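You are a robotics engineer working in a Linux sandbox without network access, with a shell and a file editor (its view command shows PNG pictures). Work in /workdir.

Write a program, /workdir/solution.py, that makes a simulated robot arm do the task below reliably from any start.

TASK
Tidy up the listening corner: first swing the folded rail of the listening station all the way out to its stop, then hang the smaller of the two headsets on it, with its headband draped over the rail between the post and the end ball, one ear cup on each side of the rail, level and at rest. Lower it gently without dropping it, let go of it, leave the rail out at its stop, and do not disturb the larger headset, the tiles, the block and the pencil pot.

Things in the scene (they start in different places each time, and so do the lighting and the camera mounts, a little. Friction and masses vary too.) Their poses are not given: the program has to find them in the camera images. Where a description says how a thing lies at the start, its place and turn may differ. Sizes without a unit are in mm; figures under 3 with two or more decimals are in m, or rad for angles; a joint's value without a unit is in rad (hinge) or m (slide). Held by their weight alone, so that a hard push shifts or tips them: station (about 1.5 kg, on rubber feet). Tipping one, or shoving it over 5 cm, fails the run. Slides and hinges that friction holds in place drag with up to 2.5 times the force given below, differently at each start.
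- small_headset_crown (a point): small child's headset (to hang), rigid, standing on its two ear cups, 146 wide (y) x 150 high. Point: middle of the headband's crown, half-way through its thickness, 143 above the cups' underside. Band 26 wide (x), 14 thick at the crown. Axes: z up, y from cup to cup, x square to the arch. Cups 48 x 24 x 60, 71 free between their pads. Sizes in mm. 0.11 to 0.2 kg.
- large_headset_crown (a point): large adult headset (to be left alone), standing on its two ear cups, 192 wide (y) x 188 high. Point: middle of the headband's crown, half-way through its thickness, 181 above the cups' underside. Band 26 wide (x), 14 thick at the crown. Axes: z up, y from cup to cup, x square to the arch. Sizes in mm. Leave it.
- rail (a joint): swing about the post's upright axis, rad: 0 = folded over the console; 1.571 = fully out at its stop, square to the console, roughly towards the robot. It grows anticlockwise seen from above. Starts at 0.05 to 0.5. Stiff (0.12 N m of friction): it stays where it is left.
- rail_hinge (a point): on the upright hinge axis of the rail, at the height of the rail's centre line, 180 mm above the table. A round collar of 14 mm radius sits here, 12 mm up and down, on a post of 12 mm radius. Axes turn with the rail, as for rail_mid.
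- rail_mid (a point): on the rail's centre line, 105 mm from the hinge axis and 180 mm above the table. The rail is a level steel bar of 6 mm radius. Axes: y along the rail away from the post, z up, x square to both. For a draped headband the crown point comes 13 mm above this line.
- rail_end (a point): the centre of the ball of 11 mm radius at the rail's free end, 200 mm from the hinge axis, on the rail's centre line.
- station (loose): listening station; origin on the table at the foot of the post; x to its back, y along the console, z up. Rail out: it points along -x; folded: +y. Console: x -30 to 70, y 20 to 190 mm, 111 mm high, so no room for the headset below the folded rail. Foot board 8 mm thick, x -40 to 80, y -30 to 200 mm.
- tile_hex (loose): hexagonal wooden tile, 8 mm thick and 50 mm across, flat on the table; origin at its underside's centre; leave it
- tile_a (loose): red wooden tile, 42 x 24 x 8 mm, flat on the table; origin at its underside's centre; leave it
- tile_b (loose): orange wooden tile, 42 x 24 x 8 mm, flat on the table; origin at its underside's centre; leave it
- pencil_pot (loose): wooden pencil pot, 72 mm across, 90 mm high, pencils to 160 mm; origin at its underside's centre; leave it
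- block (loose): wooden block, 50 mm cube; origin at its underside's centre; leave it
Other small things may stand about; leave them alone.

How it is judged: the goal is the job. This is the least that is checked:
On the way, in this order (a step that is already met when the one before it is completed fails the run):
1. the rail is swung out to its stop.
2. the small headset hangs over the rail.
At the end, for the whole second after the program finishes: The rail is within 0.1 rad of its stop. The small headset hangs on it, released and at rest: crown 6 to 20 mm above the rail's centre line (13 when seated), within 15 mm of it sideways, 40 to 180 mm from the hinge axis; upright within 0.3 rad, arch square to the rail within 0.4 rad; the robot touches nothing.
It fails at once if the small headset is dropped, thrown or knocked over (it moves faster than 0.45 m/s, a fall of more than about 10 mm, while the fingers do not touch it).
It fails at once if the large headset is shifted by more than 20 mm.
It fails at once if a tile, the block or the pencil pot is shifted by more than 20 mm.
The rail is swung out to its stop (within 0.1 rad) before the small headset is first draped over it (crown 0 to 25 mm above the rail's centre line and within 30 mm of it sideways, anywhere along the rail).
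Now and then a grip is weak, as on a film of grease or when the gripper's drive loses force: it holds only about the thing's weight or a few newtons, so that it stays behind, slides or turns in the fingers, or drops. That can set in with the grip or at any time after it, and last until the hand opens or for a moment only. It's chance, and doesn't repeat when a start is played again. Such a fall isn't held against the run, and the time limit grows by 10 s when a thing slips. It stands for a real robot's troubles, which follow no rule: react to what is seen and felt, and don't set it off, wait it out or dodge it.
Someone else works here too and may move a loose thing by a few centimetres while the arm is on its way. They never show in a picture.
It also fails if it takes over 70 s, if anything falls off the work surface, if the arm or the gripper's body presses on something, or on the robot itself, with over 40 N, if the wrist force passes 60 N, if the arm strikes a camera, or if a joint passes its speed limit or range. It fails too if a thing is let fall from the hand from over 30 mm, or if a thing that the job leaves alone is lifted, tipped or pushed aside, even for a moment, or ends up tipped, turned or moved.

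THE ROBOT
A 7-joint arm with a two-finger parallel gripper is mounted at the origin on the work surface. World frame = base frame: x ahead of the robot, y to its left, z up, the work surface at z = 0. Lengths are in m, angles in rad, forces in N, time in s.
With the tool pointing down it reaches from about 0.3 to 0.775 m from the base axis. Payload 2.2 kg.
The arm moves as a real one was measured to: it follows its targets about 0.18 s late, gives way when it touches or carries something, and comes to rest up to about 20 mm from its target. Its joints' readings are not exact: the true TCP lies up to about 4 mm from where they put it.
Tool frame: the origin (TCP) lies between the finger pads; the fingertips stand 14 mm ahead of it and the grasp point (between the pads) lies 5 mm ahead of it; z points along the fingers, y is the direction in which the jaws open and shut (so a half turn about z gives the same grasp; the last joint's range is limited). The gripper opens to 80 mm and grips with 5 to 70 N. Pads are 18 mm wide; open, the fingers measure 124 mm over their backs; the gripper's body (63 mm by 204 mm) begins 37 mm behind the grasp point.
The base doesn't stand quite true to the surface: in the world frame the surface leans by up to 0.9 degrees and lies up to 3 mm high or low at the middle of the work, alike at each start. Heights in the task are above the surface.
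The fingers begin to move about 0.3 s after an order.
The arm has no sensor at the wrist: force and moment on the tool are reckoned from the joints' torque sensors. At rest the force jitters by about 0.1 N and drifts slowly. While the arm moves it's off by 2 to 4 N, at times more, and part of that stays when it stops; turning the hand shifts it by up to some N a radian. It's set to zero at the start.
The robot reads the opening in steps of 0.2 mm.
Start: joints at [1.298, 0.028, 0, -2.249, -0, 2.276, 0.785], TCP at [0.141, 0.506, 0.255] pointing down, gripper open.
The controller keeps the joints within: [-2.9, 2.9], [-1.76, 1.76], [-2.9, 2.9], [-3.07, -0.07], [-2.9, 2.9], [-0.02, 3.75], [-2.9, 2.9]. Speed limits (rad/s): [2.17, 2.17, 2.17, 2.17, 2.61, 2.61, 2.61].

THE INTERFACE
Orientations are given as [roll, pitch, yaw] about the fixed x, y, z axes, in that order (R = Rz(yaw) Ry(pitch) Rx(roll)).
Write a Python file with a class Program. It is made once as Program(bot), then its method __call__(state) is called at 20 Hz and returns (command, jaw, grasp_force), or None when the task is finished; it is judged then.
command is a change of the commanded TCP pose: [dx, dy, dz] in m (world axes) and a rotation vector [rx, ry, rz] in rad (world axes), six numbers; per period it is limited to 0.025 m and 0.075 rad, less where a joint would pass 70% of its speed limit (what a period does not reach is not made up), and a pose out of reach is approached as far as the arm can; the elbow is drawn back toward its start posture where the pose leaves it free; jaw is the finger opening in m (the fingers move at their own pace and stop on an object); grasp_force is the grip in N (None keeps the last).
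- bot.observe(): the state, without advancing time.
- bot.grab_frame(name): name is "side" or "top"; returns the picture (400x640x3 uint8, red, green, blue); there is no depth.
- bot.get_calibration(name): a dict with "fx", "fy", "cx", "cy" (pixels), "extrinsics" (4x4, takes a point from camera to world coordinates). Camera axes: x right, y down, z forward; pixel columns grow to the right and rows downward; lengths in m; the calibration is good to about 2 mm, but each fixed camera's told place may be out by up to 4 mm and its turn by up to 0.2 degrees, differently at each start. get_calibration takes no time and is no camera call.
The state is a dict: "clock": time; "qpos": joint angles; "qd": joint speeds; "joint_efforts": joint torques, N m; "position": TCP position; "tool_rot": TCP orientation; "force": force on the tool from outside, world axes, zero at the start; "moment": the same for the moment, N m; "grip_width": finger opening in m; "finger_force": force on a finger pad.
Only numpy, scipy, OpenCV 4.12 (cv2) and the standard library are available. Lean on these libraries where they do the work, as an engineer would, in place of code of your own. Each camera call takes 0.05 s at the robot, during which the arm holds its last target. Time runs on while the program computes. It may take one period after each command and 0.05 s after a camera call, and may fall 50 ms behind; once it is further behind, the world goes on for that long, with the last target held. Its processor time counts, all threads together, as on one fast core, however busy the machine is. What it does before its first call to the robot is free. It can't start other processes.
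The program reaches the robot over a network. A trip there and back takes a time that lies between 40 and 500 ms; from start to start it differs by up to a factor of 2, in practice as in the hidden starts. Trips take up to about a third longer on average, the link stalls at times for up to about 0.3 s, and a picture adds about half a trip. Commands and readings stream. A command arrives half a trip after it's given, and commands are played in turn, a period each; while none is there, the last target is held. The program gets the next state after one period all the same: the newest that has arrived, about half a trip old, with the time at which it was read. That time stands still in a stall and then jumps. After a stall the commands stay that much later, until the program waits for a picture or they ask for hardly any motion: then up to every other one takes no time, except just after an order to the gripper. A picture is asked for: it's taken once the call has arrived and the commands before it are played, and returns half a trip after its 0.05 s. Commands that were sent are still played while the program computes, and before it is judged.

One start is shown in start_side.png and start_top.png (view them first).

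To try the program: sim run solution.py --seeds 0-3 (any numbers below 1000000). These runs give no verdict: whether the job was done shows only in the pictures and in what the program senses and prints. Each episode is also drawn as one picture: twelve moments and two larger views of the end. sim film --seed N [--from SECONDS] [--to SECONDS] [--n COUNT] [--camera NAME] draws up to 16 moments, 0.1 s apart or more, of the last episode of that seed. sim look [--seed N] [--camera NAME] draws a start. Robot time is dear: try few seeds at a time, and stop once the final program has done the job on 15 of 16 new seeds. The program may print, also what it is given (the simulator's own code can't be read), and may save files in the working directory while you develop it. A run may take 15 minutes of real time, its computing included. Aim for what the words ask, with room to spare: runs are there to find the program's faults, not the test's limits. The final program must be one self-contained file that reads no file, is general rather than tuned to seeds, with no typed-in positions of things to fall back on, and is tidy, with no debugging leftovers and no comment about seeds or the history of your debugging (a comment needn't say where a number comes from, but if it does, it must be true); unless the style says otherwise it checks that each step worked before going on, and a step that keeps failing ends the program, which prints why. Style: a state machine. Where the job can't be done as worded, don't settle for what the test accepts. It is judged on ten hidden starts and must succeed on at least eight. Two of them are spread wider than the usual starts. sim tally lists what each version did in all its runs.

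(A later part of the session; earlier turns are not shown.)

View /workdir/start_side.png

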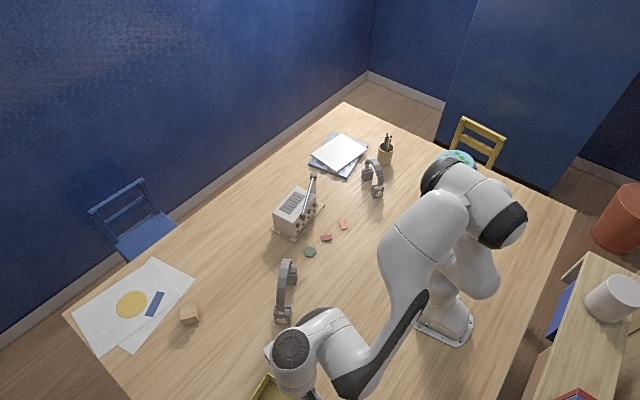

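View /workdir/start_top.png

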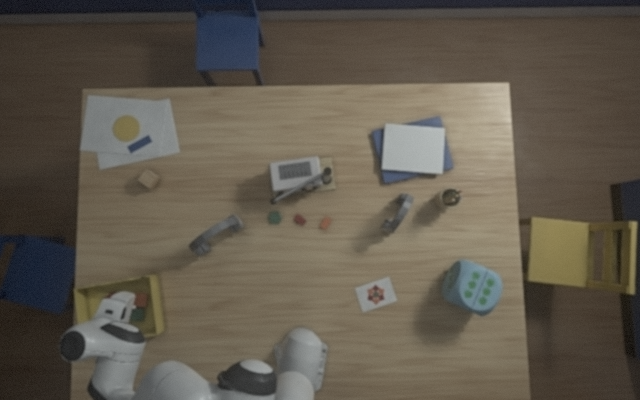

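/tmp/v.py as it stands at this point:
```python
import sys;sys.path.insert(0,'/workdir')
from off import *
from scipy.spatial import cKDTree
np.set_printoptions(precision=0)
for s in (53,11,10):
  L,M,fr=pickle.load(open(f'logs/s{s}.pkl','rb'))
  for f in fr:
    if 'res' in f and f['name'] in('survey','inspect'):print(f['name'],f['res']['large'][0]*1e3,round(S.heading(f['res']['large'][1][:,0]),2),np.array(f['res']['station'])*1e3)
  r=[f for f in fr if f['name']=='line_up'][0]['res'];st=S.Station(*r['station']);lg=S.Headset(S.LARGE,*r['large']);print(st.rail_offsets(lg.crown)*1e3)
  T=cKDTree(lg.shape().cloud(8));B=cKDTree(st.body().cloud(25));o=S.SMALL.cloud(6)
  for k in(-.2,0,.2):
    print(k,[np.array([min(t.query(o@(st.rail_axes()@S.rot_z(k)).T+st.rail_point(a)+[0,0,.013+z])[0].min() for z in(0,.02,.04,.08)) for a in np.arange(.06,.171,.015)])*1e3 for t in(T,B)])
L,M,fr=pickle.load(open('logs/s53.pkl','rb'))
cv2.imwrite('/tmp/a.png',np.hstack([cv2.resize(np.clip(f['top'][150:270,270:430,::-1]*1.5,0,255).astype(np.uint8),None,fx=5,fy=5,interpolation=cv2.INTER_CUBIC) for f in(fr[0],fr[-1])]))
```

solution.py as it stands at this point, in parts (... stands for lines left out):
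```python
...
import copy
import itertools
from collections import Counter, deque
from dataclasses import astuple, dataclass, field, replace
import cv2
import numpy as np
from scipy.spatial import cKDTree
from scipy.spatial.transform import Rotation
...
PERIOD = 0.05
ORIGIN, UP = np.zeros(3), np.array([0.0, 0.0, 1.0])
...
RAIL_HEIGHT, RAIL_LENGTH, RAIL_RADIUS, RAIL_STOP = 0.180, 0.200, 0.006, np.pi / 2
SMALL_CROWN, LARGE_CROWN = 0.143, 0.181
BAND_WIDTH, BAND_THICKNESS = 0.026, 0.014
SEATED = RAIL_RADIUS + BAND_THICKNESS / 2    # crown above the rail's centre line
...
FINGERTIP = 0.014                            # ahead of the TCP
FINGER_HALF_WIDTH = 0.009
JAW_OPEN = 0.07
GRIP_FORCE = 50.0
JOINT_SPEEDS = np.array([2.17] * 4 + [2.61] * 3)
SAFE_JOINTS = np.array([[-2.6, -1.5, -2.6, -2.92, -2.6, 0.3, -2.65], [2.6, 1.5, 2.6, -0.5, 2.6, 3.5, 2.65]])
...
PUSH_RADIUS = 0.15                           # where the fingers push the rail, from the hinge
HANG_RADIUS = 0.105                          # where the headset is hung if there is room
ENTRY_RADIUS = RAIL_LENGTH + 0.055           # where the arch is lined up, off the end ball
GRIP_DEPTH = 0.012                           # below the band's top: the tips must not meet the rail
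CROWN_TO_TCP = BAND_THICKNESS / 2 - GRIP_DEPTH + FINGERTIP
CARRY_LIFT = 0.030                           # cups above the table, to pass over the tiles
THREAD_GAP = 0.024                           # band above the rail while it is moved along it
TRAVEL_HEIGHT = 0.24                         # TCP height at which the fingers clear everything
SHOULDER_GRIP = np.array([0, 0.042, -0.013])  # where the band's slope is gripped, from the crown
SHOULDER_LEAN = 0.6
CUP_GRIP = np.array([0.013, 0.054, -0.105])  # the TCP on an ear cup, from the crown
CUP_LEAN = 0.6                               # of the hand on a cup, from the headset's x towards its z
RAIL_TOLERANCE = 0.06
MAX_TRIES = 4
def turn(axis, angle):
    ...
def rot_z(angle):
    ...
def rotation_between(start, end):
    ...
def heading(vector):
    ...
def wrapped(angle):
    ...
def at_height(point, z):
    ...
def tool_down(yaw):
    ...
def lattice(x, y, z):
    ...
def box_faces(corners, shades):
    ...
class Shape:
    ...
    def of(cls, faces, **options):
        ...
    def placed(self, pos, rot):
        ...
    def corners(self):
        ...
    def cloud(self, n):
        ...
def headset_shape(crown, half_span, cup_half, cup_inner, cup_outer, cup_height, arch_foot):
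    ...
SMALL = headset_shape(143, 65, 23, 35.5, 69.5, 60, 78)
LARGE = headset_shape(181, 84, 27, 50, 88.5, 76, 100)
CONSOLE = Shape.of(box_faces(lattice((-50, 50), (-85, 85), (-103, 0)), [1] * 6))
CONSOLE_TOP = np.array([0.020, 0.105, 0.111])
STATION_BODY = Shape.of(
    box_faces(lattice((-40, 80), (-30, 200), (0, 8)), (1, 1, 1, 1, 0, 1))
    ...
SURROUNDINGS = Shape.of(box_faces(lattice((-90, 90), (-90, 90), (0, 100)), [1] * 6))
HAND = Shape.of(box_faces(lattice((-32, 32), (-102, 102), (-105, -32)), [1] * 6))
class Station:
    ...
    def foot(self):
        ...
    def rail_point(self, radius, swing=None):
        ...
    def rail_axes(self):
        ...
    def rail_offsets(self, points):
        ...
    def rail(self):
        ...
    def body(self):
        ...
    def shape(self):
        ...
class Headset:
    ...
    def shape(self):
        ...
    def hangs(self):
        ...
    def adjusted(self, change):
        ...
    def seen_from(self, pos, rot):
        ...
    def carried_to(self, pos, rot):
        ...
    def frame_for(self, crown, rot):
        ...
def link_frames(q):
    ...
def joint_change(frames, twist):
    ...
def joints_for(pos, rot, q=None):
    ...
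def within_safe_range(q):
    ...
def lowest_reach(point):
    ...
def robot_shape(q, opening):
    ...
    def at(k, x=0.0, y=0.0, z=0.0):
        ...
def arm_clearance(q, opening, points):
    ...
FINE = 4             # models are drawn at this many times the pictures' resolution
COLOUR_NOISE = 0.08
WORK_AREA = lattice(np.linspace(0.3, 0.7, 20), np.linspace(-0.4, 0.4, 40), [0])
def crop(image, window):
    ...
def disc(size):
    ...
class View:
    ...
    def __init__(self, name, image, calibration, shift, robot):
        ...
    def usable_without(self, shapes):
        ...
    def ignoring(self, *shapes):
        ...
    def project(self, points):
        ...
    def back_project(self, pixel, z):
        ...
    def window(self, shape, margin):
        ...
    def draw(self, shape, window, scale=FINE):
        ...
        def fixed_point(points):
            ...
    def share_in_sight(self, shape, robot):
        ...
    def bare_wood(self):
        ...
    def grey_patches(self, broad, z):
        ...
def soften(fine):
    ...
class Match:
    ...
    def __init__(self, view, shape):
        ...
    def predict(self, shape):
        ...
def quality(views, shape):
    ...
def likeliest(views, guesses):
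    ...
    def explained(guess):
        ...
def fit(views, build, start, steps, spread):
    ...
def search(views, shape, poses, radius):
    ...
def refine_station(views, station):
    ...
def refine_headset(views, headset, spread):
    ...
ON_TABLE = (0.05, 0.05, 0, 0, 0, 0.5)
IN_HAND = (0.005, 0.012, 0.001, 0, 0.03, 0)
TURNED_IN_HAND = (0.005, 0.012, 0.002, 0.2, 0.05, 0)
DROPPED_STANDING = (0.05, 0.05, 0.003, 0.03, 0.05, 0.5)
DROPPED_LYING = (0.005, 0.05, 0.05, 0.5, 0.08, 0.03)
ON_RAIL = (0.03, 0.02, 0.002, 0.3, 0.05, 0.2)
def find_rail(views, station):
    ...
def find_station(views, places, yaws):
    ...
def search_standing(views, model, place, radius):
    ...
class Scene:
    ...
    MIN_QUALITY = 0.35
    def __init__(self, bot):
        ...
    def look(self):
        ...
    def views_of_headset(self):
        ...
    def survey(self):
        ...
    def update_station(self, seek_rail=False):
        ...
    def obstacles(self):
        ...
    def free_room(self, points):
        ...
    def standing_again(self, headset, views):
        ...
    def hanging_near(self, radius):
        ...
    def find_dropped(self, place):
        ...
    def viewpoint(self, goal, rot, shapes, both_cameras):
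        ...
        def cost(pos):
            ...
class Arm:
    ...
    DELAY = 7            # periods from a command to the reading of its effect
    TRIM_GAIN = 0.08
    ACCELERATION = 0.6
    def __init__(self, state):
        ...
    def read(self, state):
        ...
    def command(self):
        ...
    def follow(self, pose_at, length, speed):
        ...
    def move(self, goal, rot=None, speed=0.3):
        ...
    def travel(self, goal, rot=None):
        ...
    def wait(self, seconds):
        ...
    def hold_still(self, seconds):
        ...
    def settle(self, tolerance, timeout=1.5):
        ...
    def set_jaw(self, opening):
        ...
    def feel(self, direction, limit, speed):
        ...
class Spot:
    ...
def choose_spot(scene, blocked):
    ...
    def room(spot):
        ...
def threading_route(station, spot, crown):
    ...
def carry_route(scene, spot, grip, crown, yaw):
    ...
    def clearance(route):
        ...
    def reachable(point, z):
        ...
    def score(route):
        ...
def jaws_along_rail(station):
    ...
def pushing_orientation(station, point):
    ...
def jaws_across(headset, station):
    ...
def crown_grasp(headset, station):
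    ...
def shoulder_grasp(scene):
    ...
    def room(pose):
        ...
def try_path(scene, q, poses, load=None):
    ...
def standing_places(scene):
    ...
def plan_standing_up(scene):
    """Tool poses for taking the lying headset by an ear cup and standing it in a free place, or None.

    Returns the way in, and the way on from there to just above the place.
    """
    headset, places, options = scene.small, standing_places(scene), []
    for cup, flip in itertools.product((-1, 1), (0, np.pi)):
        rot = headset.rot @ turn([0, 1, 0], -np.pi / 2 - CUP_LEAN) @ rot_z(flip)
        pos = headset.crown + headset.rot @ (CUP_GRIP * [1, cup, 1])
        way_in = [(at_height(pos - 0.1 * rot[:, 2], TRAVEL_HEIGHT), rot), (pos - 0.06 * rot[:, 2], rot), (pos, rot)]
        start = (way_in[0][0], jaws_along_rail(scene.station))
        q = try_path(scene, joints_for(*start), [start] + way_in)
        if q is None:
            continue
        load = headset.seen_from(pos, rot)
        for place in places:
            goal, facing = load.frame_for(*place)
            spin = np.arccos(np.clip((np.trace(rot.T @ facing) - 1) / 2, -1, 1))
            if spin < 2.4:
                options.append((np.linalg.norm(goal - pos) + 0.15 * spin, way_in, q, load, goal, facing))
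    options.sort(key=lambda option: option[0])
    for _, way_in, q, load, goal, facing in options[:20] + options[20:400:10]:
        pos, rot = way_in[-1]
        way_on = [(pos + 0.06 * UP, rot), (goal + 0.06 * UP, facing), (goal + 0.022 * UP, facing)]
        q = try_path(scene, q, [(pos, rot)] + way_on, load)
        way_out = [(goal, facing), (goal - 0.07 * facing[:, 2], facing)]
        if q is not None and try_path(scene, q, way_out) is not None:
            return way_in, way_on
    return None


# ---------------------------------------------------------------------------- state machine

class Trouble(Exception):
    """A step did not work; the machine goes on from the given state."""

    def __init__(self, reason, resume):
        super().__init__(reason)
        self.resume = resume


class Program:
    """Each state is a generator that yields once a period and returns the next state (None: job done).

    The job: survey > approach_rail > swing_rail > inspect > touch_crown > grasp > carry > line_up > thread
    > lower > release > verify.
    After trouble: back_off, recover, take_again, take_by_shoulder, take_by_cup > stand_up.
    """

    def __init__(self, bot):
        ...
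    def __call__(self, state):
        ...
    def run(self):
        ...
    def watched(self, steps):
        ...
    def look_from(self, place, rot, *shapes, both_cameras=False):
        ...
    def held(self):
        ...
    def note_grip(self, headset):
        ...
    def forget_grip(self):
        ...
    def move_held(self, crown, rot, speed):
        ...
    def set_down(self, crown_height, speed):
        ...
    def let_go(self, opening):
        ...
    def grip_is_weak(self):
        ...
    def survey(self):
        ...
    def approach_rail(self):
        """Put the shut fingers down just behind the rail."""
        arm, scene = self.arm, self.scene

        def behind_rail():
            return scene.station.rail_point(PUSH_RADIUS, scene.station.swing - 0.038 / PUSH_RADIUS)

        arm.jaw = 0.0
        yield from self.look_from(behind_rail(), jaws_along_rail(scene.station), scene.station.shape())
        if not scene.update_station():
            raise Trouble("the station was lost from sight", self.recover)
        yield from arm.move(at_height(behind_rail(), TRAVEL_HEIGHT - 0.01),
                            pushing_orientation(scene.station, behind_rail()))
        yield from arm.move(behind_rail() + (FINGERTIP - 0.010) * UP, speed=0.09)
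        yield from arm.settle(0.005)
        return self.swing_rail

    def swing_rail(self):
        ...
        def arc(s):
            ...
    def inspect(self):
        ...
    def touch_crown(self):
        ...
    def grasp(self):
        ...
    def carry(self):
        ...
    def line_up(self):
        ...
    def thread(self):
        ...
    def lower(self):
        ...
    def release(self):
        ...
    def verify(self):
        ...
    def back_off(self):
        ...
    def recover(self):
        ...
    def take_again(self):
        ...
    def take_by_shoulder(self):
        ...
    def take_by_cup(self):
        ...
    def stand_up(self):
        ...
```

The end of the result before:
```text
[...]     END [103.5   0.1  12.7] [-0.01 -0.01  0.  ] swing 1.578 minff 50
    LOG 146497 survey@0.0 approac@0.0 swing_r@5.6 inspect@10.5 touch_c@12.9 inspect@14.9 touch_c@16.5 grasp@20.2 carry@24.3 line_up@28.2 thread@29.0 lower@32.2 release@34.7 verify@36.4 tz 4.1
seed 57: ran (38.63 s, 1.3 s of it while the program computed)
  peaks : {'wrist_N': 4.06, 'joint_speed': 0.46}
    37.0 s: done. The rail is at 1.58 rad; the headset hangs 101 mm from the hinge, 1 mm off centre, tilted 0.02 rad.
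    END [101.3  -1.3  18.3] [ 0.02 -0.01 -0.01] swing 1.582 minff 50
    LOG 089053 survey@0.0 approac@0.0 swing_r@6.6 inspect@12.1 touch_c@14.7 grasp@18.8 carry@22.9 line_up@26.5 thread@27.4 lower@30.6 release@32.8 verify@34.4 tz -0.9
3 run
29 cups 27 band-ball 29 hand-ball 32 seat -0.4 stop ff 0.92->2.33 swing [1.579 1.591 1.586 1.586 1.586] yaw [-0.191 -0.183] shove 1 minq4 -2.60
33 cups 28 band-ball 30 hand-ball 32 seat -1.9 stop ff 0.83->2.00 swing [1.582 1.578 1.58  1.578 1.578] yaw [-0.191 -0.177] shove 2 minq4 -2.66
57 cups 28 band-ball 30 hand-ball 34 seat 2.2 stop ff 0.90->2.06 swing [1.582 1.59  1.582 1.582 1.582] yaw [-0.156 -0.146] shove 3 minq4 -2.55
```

```bash
cd /workdir; sed -n '363,716p' solution.py; sed -n 1266p solution.py; python3 - <<'E'
import pickle,numpy as np
from scipy.spatial.transform import Rotation as Ro
for s in (29,33,57):
  L,M,fr=pickle.load(open(f'logs/s{s}.pkl','rb'));C=[l for l in L if l['name']=='swing_rail']
  print(s,max(np.hypot(*l['position'][:2]) for l in C).round(3),max(np.arccos(-Ro.from_euler('xyz',l['tool_rot']).as_matrix()[2,2]) for l in C).round(2),np.round([min(l['position'][2] for l in C),max(l['position'][2] for l in C)],3))
E
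```

```text
        pixels = self.project(shape.corners())
        return np.r_[np.floor(pixels.min(0)) - margin, np.ceil(pixels.max(0)) + margin].astype(int)

    def draw(self, shape, window, scale=FINE):
        """The shape's shade numbers within a window of the picture."""
        def fixed_point(points):
            return np.rint(((self.project(points) - window[:2] + 0.5) * scale - 0.5) * 16).astype(np.int32)

        canvas = np.zeros((window[2:] - window[:2])[::-1] * scale, np.uint8)
        quads = fixed_point(shape.quads)
        a, b = (quads[:, 2] - quads[:, 0]).astype(float), quads[:, 3] - quads[:, 1]
        facing = np.flatnonzero(a[:, 0] * b[:, 1] < a[:, 1] * b[:, 0])
        if shape.depth_sorted:
            facing = facing[np.argsort(-np.linalg.norm(shape.quads[facing].mean(1) - self.origin, axis=1))]
        for k in facing:
            cv2.fillConvexPoly(canvas, quads[k], int(shape.shades[k]), cv2.LINE_8, 4)
        for start, end, radius, shade in shape.rods:
            ends = np.array([start, end])
            width = 2 * radius * scale * self.focal[0] / ((ends - self.origin) @ self.rot[:, 2]).min()
            cv2.line(canvas, *fixed_point(ends).tolist(), shade, max(1, round(width) - 1), cv2.LINE_8, 4)
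        return canvas

    def share_in_sight(self, shape, robot):
        window = self.window(shape, 2)
        return 1 - self.draw(robot, window, 1)[self.draw(shape, window, 1) > 0].mean()

    def bare_wood(self):
        luma = self.colour[..., 0]
        even = np.abs(luma / cv2.GaussianBlur(luma, (0, 0), 5) - 1) < 0.11
        return even & (np.abs(self.grey) < 0.4) & (self.usable > 0)

    def grey_patches(self, broad, z):
        """Middles, at height z, of the broad or the slender grey patches within the arm's reach."""
        grey = (self.grey > 0.55).astype(np.uint8)
        cores = cv2.morphologyEx(grey, cv2.MORPH_OPEN, disc(21))
        mask = cores if broad else grey & ~cv2.dilate(cores, disc(7))
        _, _, stats, middles = cv2.connectedComponentsWithStats(mask & self.usable)
        points = [self.back_project(m, z) for m in middles[1:][stats[1:, cv2.CC_STAT_AREA] > 90]]
        return [p for p in points if p[0] > 0.15 and 0.2 < np.hypot(p[0], p[1]) < 0.85]


def soften(fine):
    """A finely drawn image as the cameras would see it."""
    small = cv2.resize(fine, None, fx=1 / FINE, fy=1 / FINE, interpolation=cv2.INTER_AREA)
    return cv2.GaussianBlur(small, (0, 0), 1.1)


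class Match:
    """The pixels on and round a shape in one view, and the colours of its shades that explain them best."""

    def __init__(self, view, shape):
        self.view, self.window = view, view.window(shape, 6)
        labels = view.draw(shape, self.window)
        count = max([shape.shades.max()] + [rod[3] for rod in shape.rods]) + 1
        cover = np.dstack([soften((labels == k).astype(np.float32)) for k in range(count)])
        near = cv2.dilate((cover[..., 0] < 0.6).astype(np.uint8), np.ones((7, 7), np.uint8))
        self.used = (near & crop(view.usable, self.window)) > 0
        self.seen = (1 - cover[..., 0])[self.used].sum() / (1 - cover[..., 0]).sum()
        colour, cover = crop(view.colour, self.window)[self.used], cover[self.used]

        # Shades that few pixels show are drawn towards the mean of the others.
        tie = 0.7 * (np.eye(count)[1:] - np.r_[0, np.full(count - 1, 1 / (count - 1))])
        tie = tie.T @ tie + 1e-6 * np.eye(count)
        self.weight = np.ones(len(cover))
        for _ in range(3):
            weighted = cover.T * self.weight
            shades = np.linalg.solve(weighted @ cover + tie, weighted @ colour)
            self.error = colour - cover @ shades
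            self.weight = 1 / (1 + ((self.error / COLOUR_NOISE) ** 2).sum(1))
        self.cost = -np.log(self.weight).sum()
        self.cost_of_nothing = np.log1p((((colour - shades[0]) / COLOUR_NOISE) ** 2).sum(1)).sum()
        self.palette = np.zeros((256, 1, 2), np.float32)
        self.palette[:count, 0] = shades

    def predict(self, shape):
        labels = self.view.draw(shape, self.window)
        return soften(cv2.LUT(cv2.merge([labels, labels]), self.palette))[self.used].ravel()


def quality(views, shape):
    """The share of the contrast round the shape that it explains; 0 if too little of it is in sight."""
    matches = [Match(view, shape) for view in views]
    if max(m.seen for m in matches) < 0.3:
        return 0.0
    return 1 - sum(m.cost for m in matches) / (sum(m.cost_of_nothing for m in matches) + 1)


def likeliest(views, guesses):
    """The guess whose shape explains the most contrast."""
    def explained(guess):
        return sum(m.cost_of_nothing - m.cost for m in (Match(view, guess.shape()) for view in views))

    return max(guesses, key=explained)


def fit(views, build, start, steps, spread):
    """Robust Gauss-Newton fit of build(x) to the views; x is expected within spread of start (0: fixed)."""
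    x, free = np.array(start, float), np.flatnonzero(spread)
    steps = np.array(steps)[free]
    pull = (steps / np.array(spread)[free]) ** 2
    nudges = np.eye(len(x))[free] * steps[:, None]
    for _ in range(8):
        pairs = [(build(x + nudge), build(x - nudge)) for nudge in nudges]
        hessian, gradient = np.diag(pull), pull * (start - x)[free] / steps
        for match in (Match(view, build(x)) for view in views):
            if match.seen > 0.15:
                jacobian = np.array([(match.predict(a) - match.predict(b)) / 2 for a, b in pairs])
                weighted = jacobian * np.repeat(match.weight, 2) / 0.2 ** 2
                hessian += weighted @ jacobian.T
                gradient += weighted @ match.error.ravel()
        change = np.clip(1.3 * np.linalg.solve(hessian, gradient), -3, 3)
        x += change @ nudges
        if np.abs(change).max() < 0.12:
            break
    return x


def search(views, shape, poses, radius):
    """Slide a grey shape level from each (pos, rot); the best outline as (score, pos, rot)."""
    ticks = np.arange(-radius, radius + 1e-6, 0.004)
    grid = lattice(ticks, ticks, [0])
    evidence = [((2 * np.clip(v.grey / 0.7, 0, 1) - 1) * v.usable).astype(np.float32) for v in views]
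    found = []
    for pos, rot in poses:
        placed, score = shape.placed(pos, rot), 0
        for view, image in zip(views, evidence):
            shift = np.rint(view.project(pos + grid) - view.project(pos)).astype(int)
            window = view.window(placed, 5)
            inside = (view.draw(placed, window, 1) > 0).astype(np.float32)
            ring = cv2.dilate(inside, np.ones((7, 7), np.uint8)) - inside
            area = crop(image, window + np.r_[shift.min(0), shift.max(0)])
            response = cv2.matchTemplate(area, inside / inside.sum() - ring / ring.sum(), cv2.TM_CCORR)
            u, v = (shift - shift.min(0)).T
            score = score + response[v, u] / 2
        found.append((score.max(), pos + grid[score.argmax()], rot))
    return max(found, key=lambda item: item[0])


def refine_station(views, station):
    return Station(*fit(views, lambda x: Station(*x).shape(), astuple(station),
                        (0.002, 0.002, 0.02, 0.02), (0.05, 0.05, 0.3, 0.3)))


def refine_headset(views, headset, spread):
    return headset.adjusted(fit(views, lambda x: headset.adjusted(x).shape(), np.zeros(6),
                                [0.002] * 3 + [0.03] * 3, spread))


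ON_TABLE = (0.05, 0.05, 0, 0, 0, 0.5)
IN_HAND = (0.005, 0.012, 0.001, 0, 0.03, 0)
TURNED_IN_HAND = (0.005, 0.012, 0.002, 0.2, 0.05, 0)
DROPPED_STANDING = (0.05, 0.05, 0.003, 0.03, 0.05, 0.5)
DROPPED_LYING = (0.005, 0.05, 0.05, 0.5, 0.08, 0.03)
ON_RAIL = (0.03, 0.02, 0.002, 0.3, 0.05, 0.2)


def find_rail(views, station):
    """Fit the station's body alone, then try the rail at every angle."""
    x, y, yaw = fit(views, lambda x: Station(*x, 0.0).body(), astuple(station)[:3],
                    (0.003, 0.003, 0.03), (0.05, 0.05, 0.3))
    return refine_station(views, likeliest(views, [Station(x, y, yaw, s) for s in np.linspace(0, RAIL_STOP, 28)]))


def find_station(views, places, yaws):
    """Look for the console's top near the places, then for the rail."""
    _, top, rot = search(views, CONSOLE, [(p, rot_z(yaw)) for p in places for yaw in yaws], 0.06)
    x, y, _ = top - rot @ CONSOLE_TOP
    return find_rail(views, Station(x, y, heading(rot[:, 0]), 0.0))


def search_standing(views, model, place, radius):
    crown = at_height(place, -model.quads[..., 2].min())
    return search(views, model, [(crown, rot_z(k * np.pi / 14)) for k in range(14)], radius)


class Scene:
    """What the cameras have shown of the station and the headsets; heights are above the table."""

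    MIN_QUALITY = 0.35

    def __init__(self, bot):
        self.bot = bot
        self.shifts = {"top": ORIGIN, "side": ORIGIN}
        self.views, self.state = [], None
        self.station = self.small = self.large = self.room_map = None

    def look(self):
        images = {name: self.bot.grab_frame(name) for name in self.shifts}
        self.state = self.bot.observe()
        robot = robot_shape(self.state["qpos"], self.state["grip_width"])
        self.views = [View(name, image, self.bot.get_calibration(name), self.shifts[name], robot)
                      for name, image in images.items()]

    def views_of_headset(self):
        return [view.ignoring(self.station.shape(), self.large.shape()) for view in self.views]

    def survey(self):
        """Find everything from scratch; False if something is missing."""
        self.shifts = dict.fromkeys(self.shifts, ORIGIN)
        self.look()
        top = self.views[0]
        places = top.grey_patches(True, CONSOLE_TOP[2])
        if not places:
            return False
        self.station = find_station(self.views, places, np.linspace(-0.8, 0.8, 13))
        views = [view.ignoring(self.station.shape()) for view in self.views]
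        places = views[0].grey_patches(False, 0.09)
        if len(places) < 2 or quality(self.views, self.station.shape()) < self.MIN_QUALITY:
            return False
        found = [[search_standing(views, model, p, 0.064) for p in places] for model in (SMALL, LARGE)]
        pairs = [(a, b) for a, b in itertools.product(*found) if np.linalg.norm((a[1] - b[1])[:2]) > 0.1]
        if not pairs:
            return False
        small, large = max(pairs, key=lambda pair: pair[0][0] + pair[1][0])
        self.small, self.large = Headset(SMALL, *small[1:]), Headset(LARGE, *large[1:])

        # The cameras' calibrations disagree a little: each is shifted half-way to the other.
        alone = [np.array([refine_station([whole], self.station).foot,
                           refine_headset([view], self.small, ON_TABLE).crown])
                 for whole, view in zip(self.views, views)]
        gap = (alone[1] - alone[0]).mean(0)
        self.shifts = {"top": gap / 2, "side": -gap / 2}
        for view in self.views + views:
            view.origin = view.origin + self.shifts[view.name]
        self.small = refine_headset(views, self.small, ON_TABLE)
        self.large = refine_headset(views, self.large, ON_TABLE)

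        headset = cv2.dilate(top.draw(self.small.shape(), top.whole, 1), disc(11)) > 0
        pixels = cv2.distanceTransform((top.bare_wood() | headset).astype(np.uint8), cv2.DIST_L2, 3)
        self.room_map = pixels * top.origin[2] / top.focal[0]
        return min(quality(views, h.shape()) for h in (self.small, self.large)) > self.MIN_QUALITY

    def update_station(self, seek_rail=False):
        """Follow the station, which may have been moved; False if it can't be made out."""
        old = self.station
        station = (find_rail if seek_rail else refine_station)(self.views, old)
        if quality(self.views, station.shape()) < 0.55:
            top = old.foot + rot_z(old.yaw) @ CONSOLE_TOP
            again = find_station(self.views, [top], old.yaw + np.linspace(-0.3, 0.3, 7))
            station = likeliest(self.views, [station, again])
        if quality(self.views, station.shape()) < self.MIN_QUALITY:
            return False
        self.station = station
        return True

    def obstacles(self):
        return np.vstack([self.station.shape().cloud(10), self.large.shape().cloud(4)])

    def free_room(self, points):
        """About how far points on the table are from anything that the survey saw there."""
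        u, v = np.moveaxis(np.rint(self.views[0].project(points)).astype(int), -1, 0)
        rows, columns = self.room_map.shape
        return self.room_map[v.clip(0, rows - 1), u.clip(0, columns - 1)]

    def standing_again(self, headset, views):
        """A standing headset that may have been moved, or None if it can't be made out."""
        _, crown, rot = search_standing(views, headset.model, headset.crown, 0.072)
        found = refine_headset(views, likeliest(views, [headset, Headset(headset.model, crown, rot)]), ON_TABLE)
        return found if quality(views, found.shape()) > self.MIN_QUALITY else None

    def hanging_near(self, radius):
        """The best fit of the small headset hanging about radius from the hinge."""
        views, station = self.views_of_headset(), self.station
        guesses = [Headset(SMALL, station.rail_point(r) + SEATED * UP, station.rail_axes())
                   for r in radius + np.arange(-0.06, 0.061, 0.012) if 0.03 < r < RAIL_LENGTH]
        return refine_headset(views, likeliest(views, guesses), ON_RAIL)

    def find_dropped(self, place):
        """The small headset after it has left the fingers at place: standing, lying or hanging, or None."""
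        views = self.views_of_headset()
        standing = Headset(SMALL, *search_standing(views, SMALL, place, 0.1)[1:])
        flat = [rot_z(k * np.pi / 12) @ turn([0, 1, 0], -np.pi / 2) for k in range(24)]
        poses = [(at_height(place, 0.023) + 0.07 * rot[:, 2], rot) for rot in flat]
        lying = Headset(SMALL, *search(views, SMALL, poses, 0.18)[1:])
        along = np.clip(self.station.rail_offsets(place)[0], 0.09, 0.15)
        found = [refine_headset(views, standing, DROPPED_STANDING), refine_headset(views, lying, DROPPED_LYING),
                 self.hanging_near(along)]
        found = [headset for headset in found if quality(views, headset.shape()) > self.MIN_QUALITY]
        return likeliest(views, found) if found else None

    def viewpoint(self, goal, rot, shapes, both_cameras):
        """The TCP position nearest to goal at which the arm hides little of the shapes from one camera, or both."""
        def cost(pos):
            robot = robot_shape(joints_for(pos, rot), 0.0)
            sight = np.array([[view.share_in_sight(shape, robot) for view in self.views] for shape in shapes])
            hidden = 0.9 - sight.min() if both_cameras else 0.75 - sight.max(1).min()
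            return np.linalg.norm(pos - goal) + max(0.0, hidden)

        distances = (0.18, 0.3) if both_cameras else (0.06, 0.13)
        offsets = [ORIGIN] + [rot_z(k * np.pi / 4) @ [d, 0, 0.3 * d] for d in distances for k in range(8)]
        return min((p for p in goal + offsets if p[0] > 0.2 and 0.33 < np.hypot(p[0], p[1]) < 0.7),
                   key=cost, default=goal)


# ---------------------------------------------------------------------------- motion

class Arm:
    """Moves the tool.  Motions are generators that yield once a period."""

    DELAY = 7            # periods from a command to the reading of its effect
    TRIM_GAIN = 0.08
    ACCELERATION = 0.6

    def __init__(self, state):
        self.read(state)
        self.pos, self.rot = self.tcp, self.tcp_rot            # where the tool should be
        self.sent_pos, self.sent_rot = self.pos, self.rot      # what the robot has been told
        self.trim = np.zeros(6)                                # makes up for sag and friction
        self.trimming = True
        self.wanted = deque([(self.pos, self.rot)] * (self.DELAY + 5), self.DELAY + 5)
        self.jaw = JAW_OPEN

    def read(self, state):
        self.state = state
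        self.clock, self.width = state["clock"], state["grip_width"]
        self.tcp, self.force = np.array(state["position"]), np.array(state["force"])
        self.tcp_rot = Rotation.from_euler("xyz", state["tool_rot"]).as_matrix()

    def command(self):
        self.wanted.append((self.pos, self.rot))
        travel = self.pos - self.wanted[0][0]
        distance = np.linalg.norm(travel)
        if self.trimming and distance < 0.05 and np.linalg.norm(rotation_between(self.wanted[0][1], self.rot)) < 0.05:
            pos, rot = self.wanted[-self.DELAY]
            error = pos - self.tcp
            if distance > 0.002:     # the error along the way is only lag
                error -= travel * (travel @ error) / distance ** 2
            error = np.r_[error, 0.5 * rotation_between(self.tcp_rot, rot)]
            self.trim += self.TRIM_GAIN * np.clip(error, -0.01, 0.01)
        pos, rot = self.pos + self.trim[:3], turn(self.trim[3:], 1) @ self.rot
        change = np.r_[pos - self.sent_pos, rotation_between(self.sent_rot, rot)]
        self.sent_pos, self.sent_rot, self.trimming = pos, rot, True
        return change, self.jaw, GRIP_FORCE

    def follow(self, pose_at, length, speed):
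        """Follow pose_at(0..1), slowly enough that the controller never cuts a command short."""
        done = rate = 0.0
        while done < length:
            pos, rot = pose_at(done / length + 1e-3 / length)
            here, facing = pose_at(done / length)
            twist = np.r_[pos - here, rotation_between(facing, rot)] / 1e-3
            load = np.abs(joint_change(link_frames(self.state["qpos"]), twist) / JOINT_SPEEDS).max()
            rate = min(speed, rate + self.ACCELERATION * PERIOD, 0.45 / max(load, 1e-6),
                       np.sqrt(2 * self.ACCELERATION * (length - done)))
            done = min(length, done + rate * PERIOD)
            self.pos, self.rot = pose_at(done / length)
            yield

    def move(self, goal, rot=None, speed=0.3):
        start, facing = self.pos, self.rot
        spin = rotation_between(facing, facing if rot is None else rot)
        length = max(np.linalg.norm(goal - start), np.linalg.norm(spin) * speed / 1.1)
        yield from self.follow(lambda s: (start + s * (goal - start), turn(spin, s) @ facing), length, speed)

        print(f"{arm.clock:.1f} s: done. The rail is at {station.swing:.2f} rad; the headset hangs {along * 1000:.0f} mm"
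29 0.74 0.02 [0.18  0.186]
33 0.696 0.01 [0.179 0.186]
57 0.712 0.01 [0.176 0.188]
```

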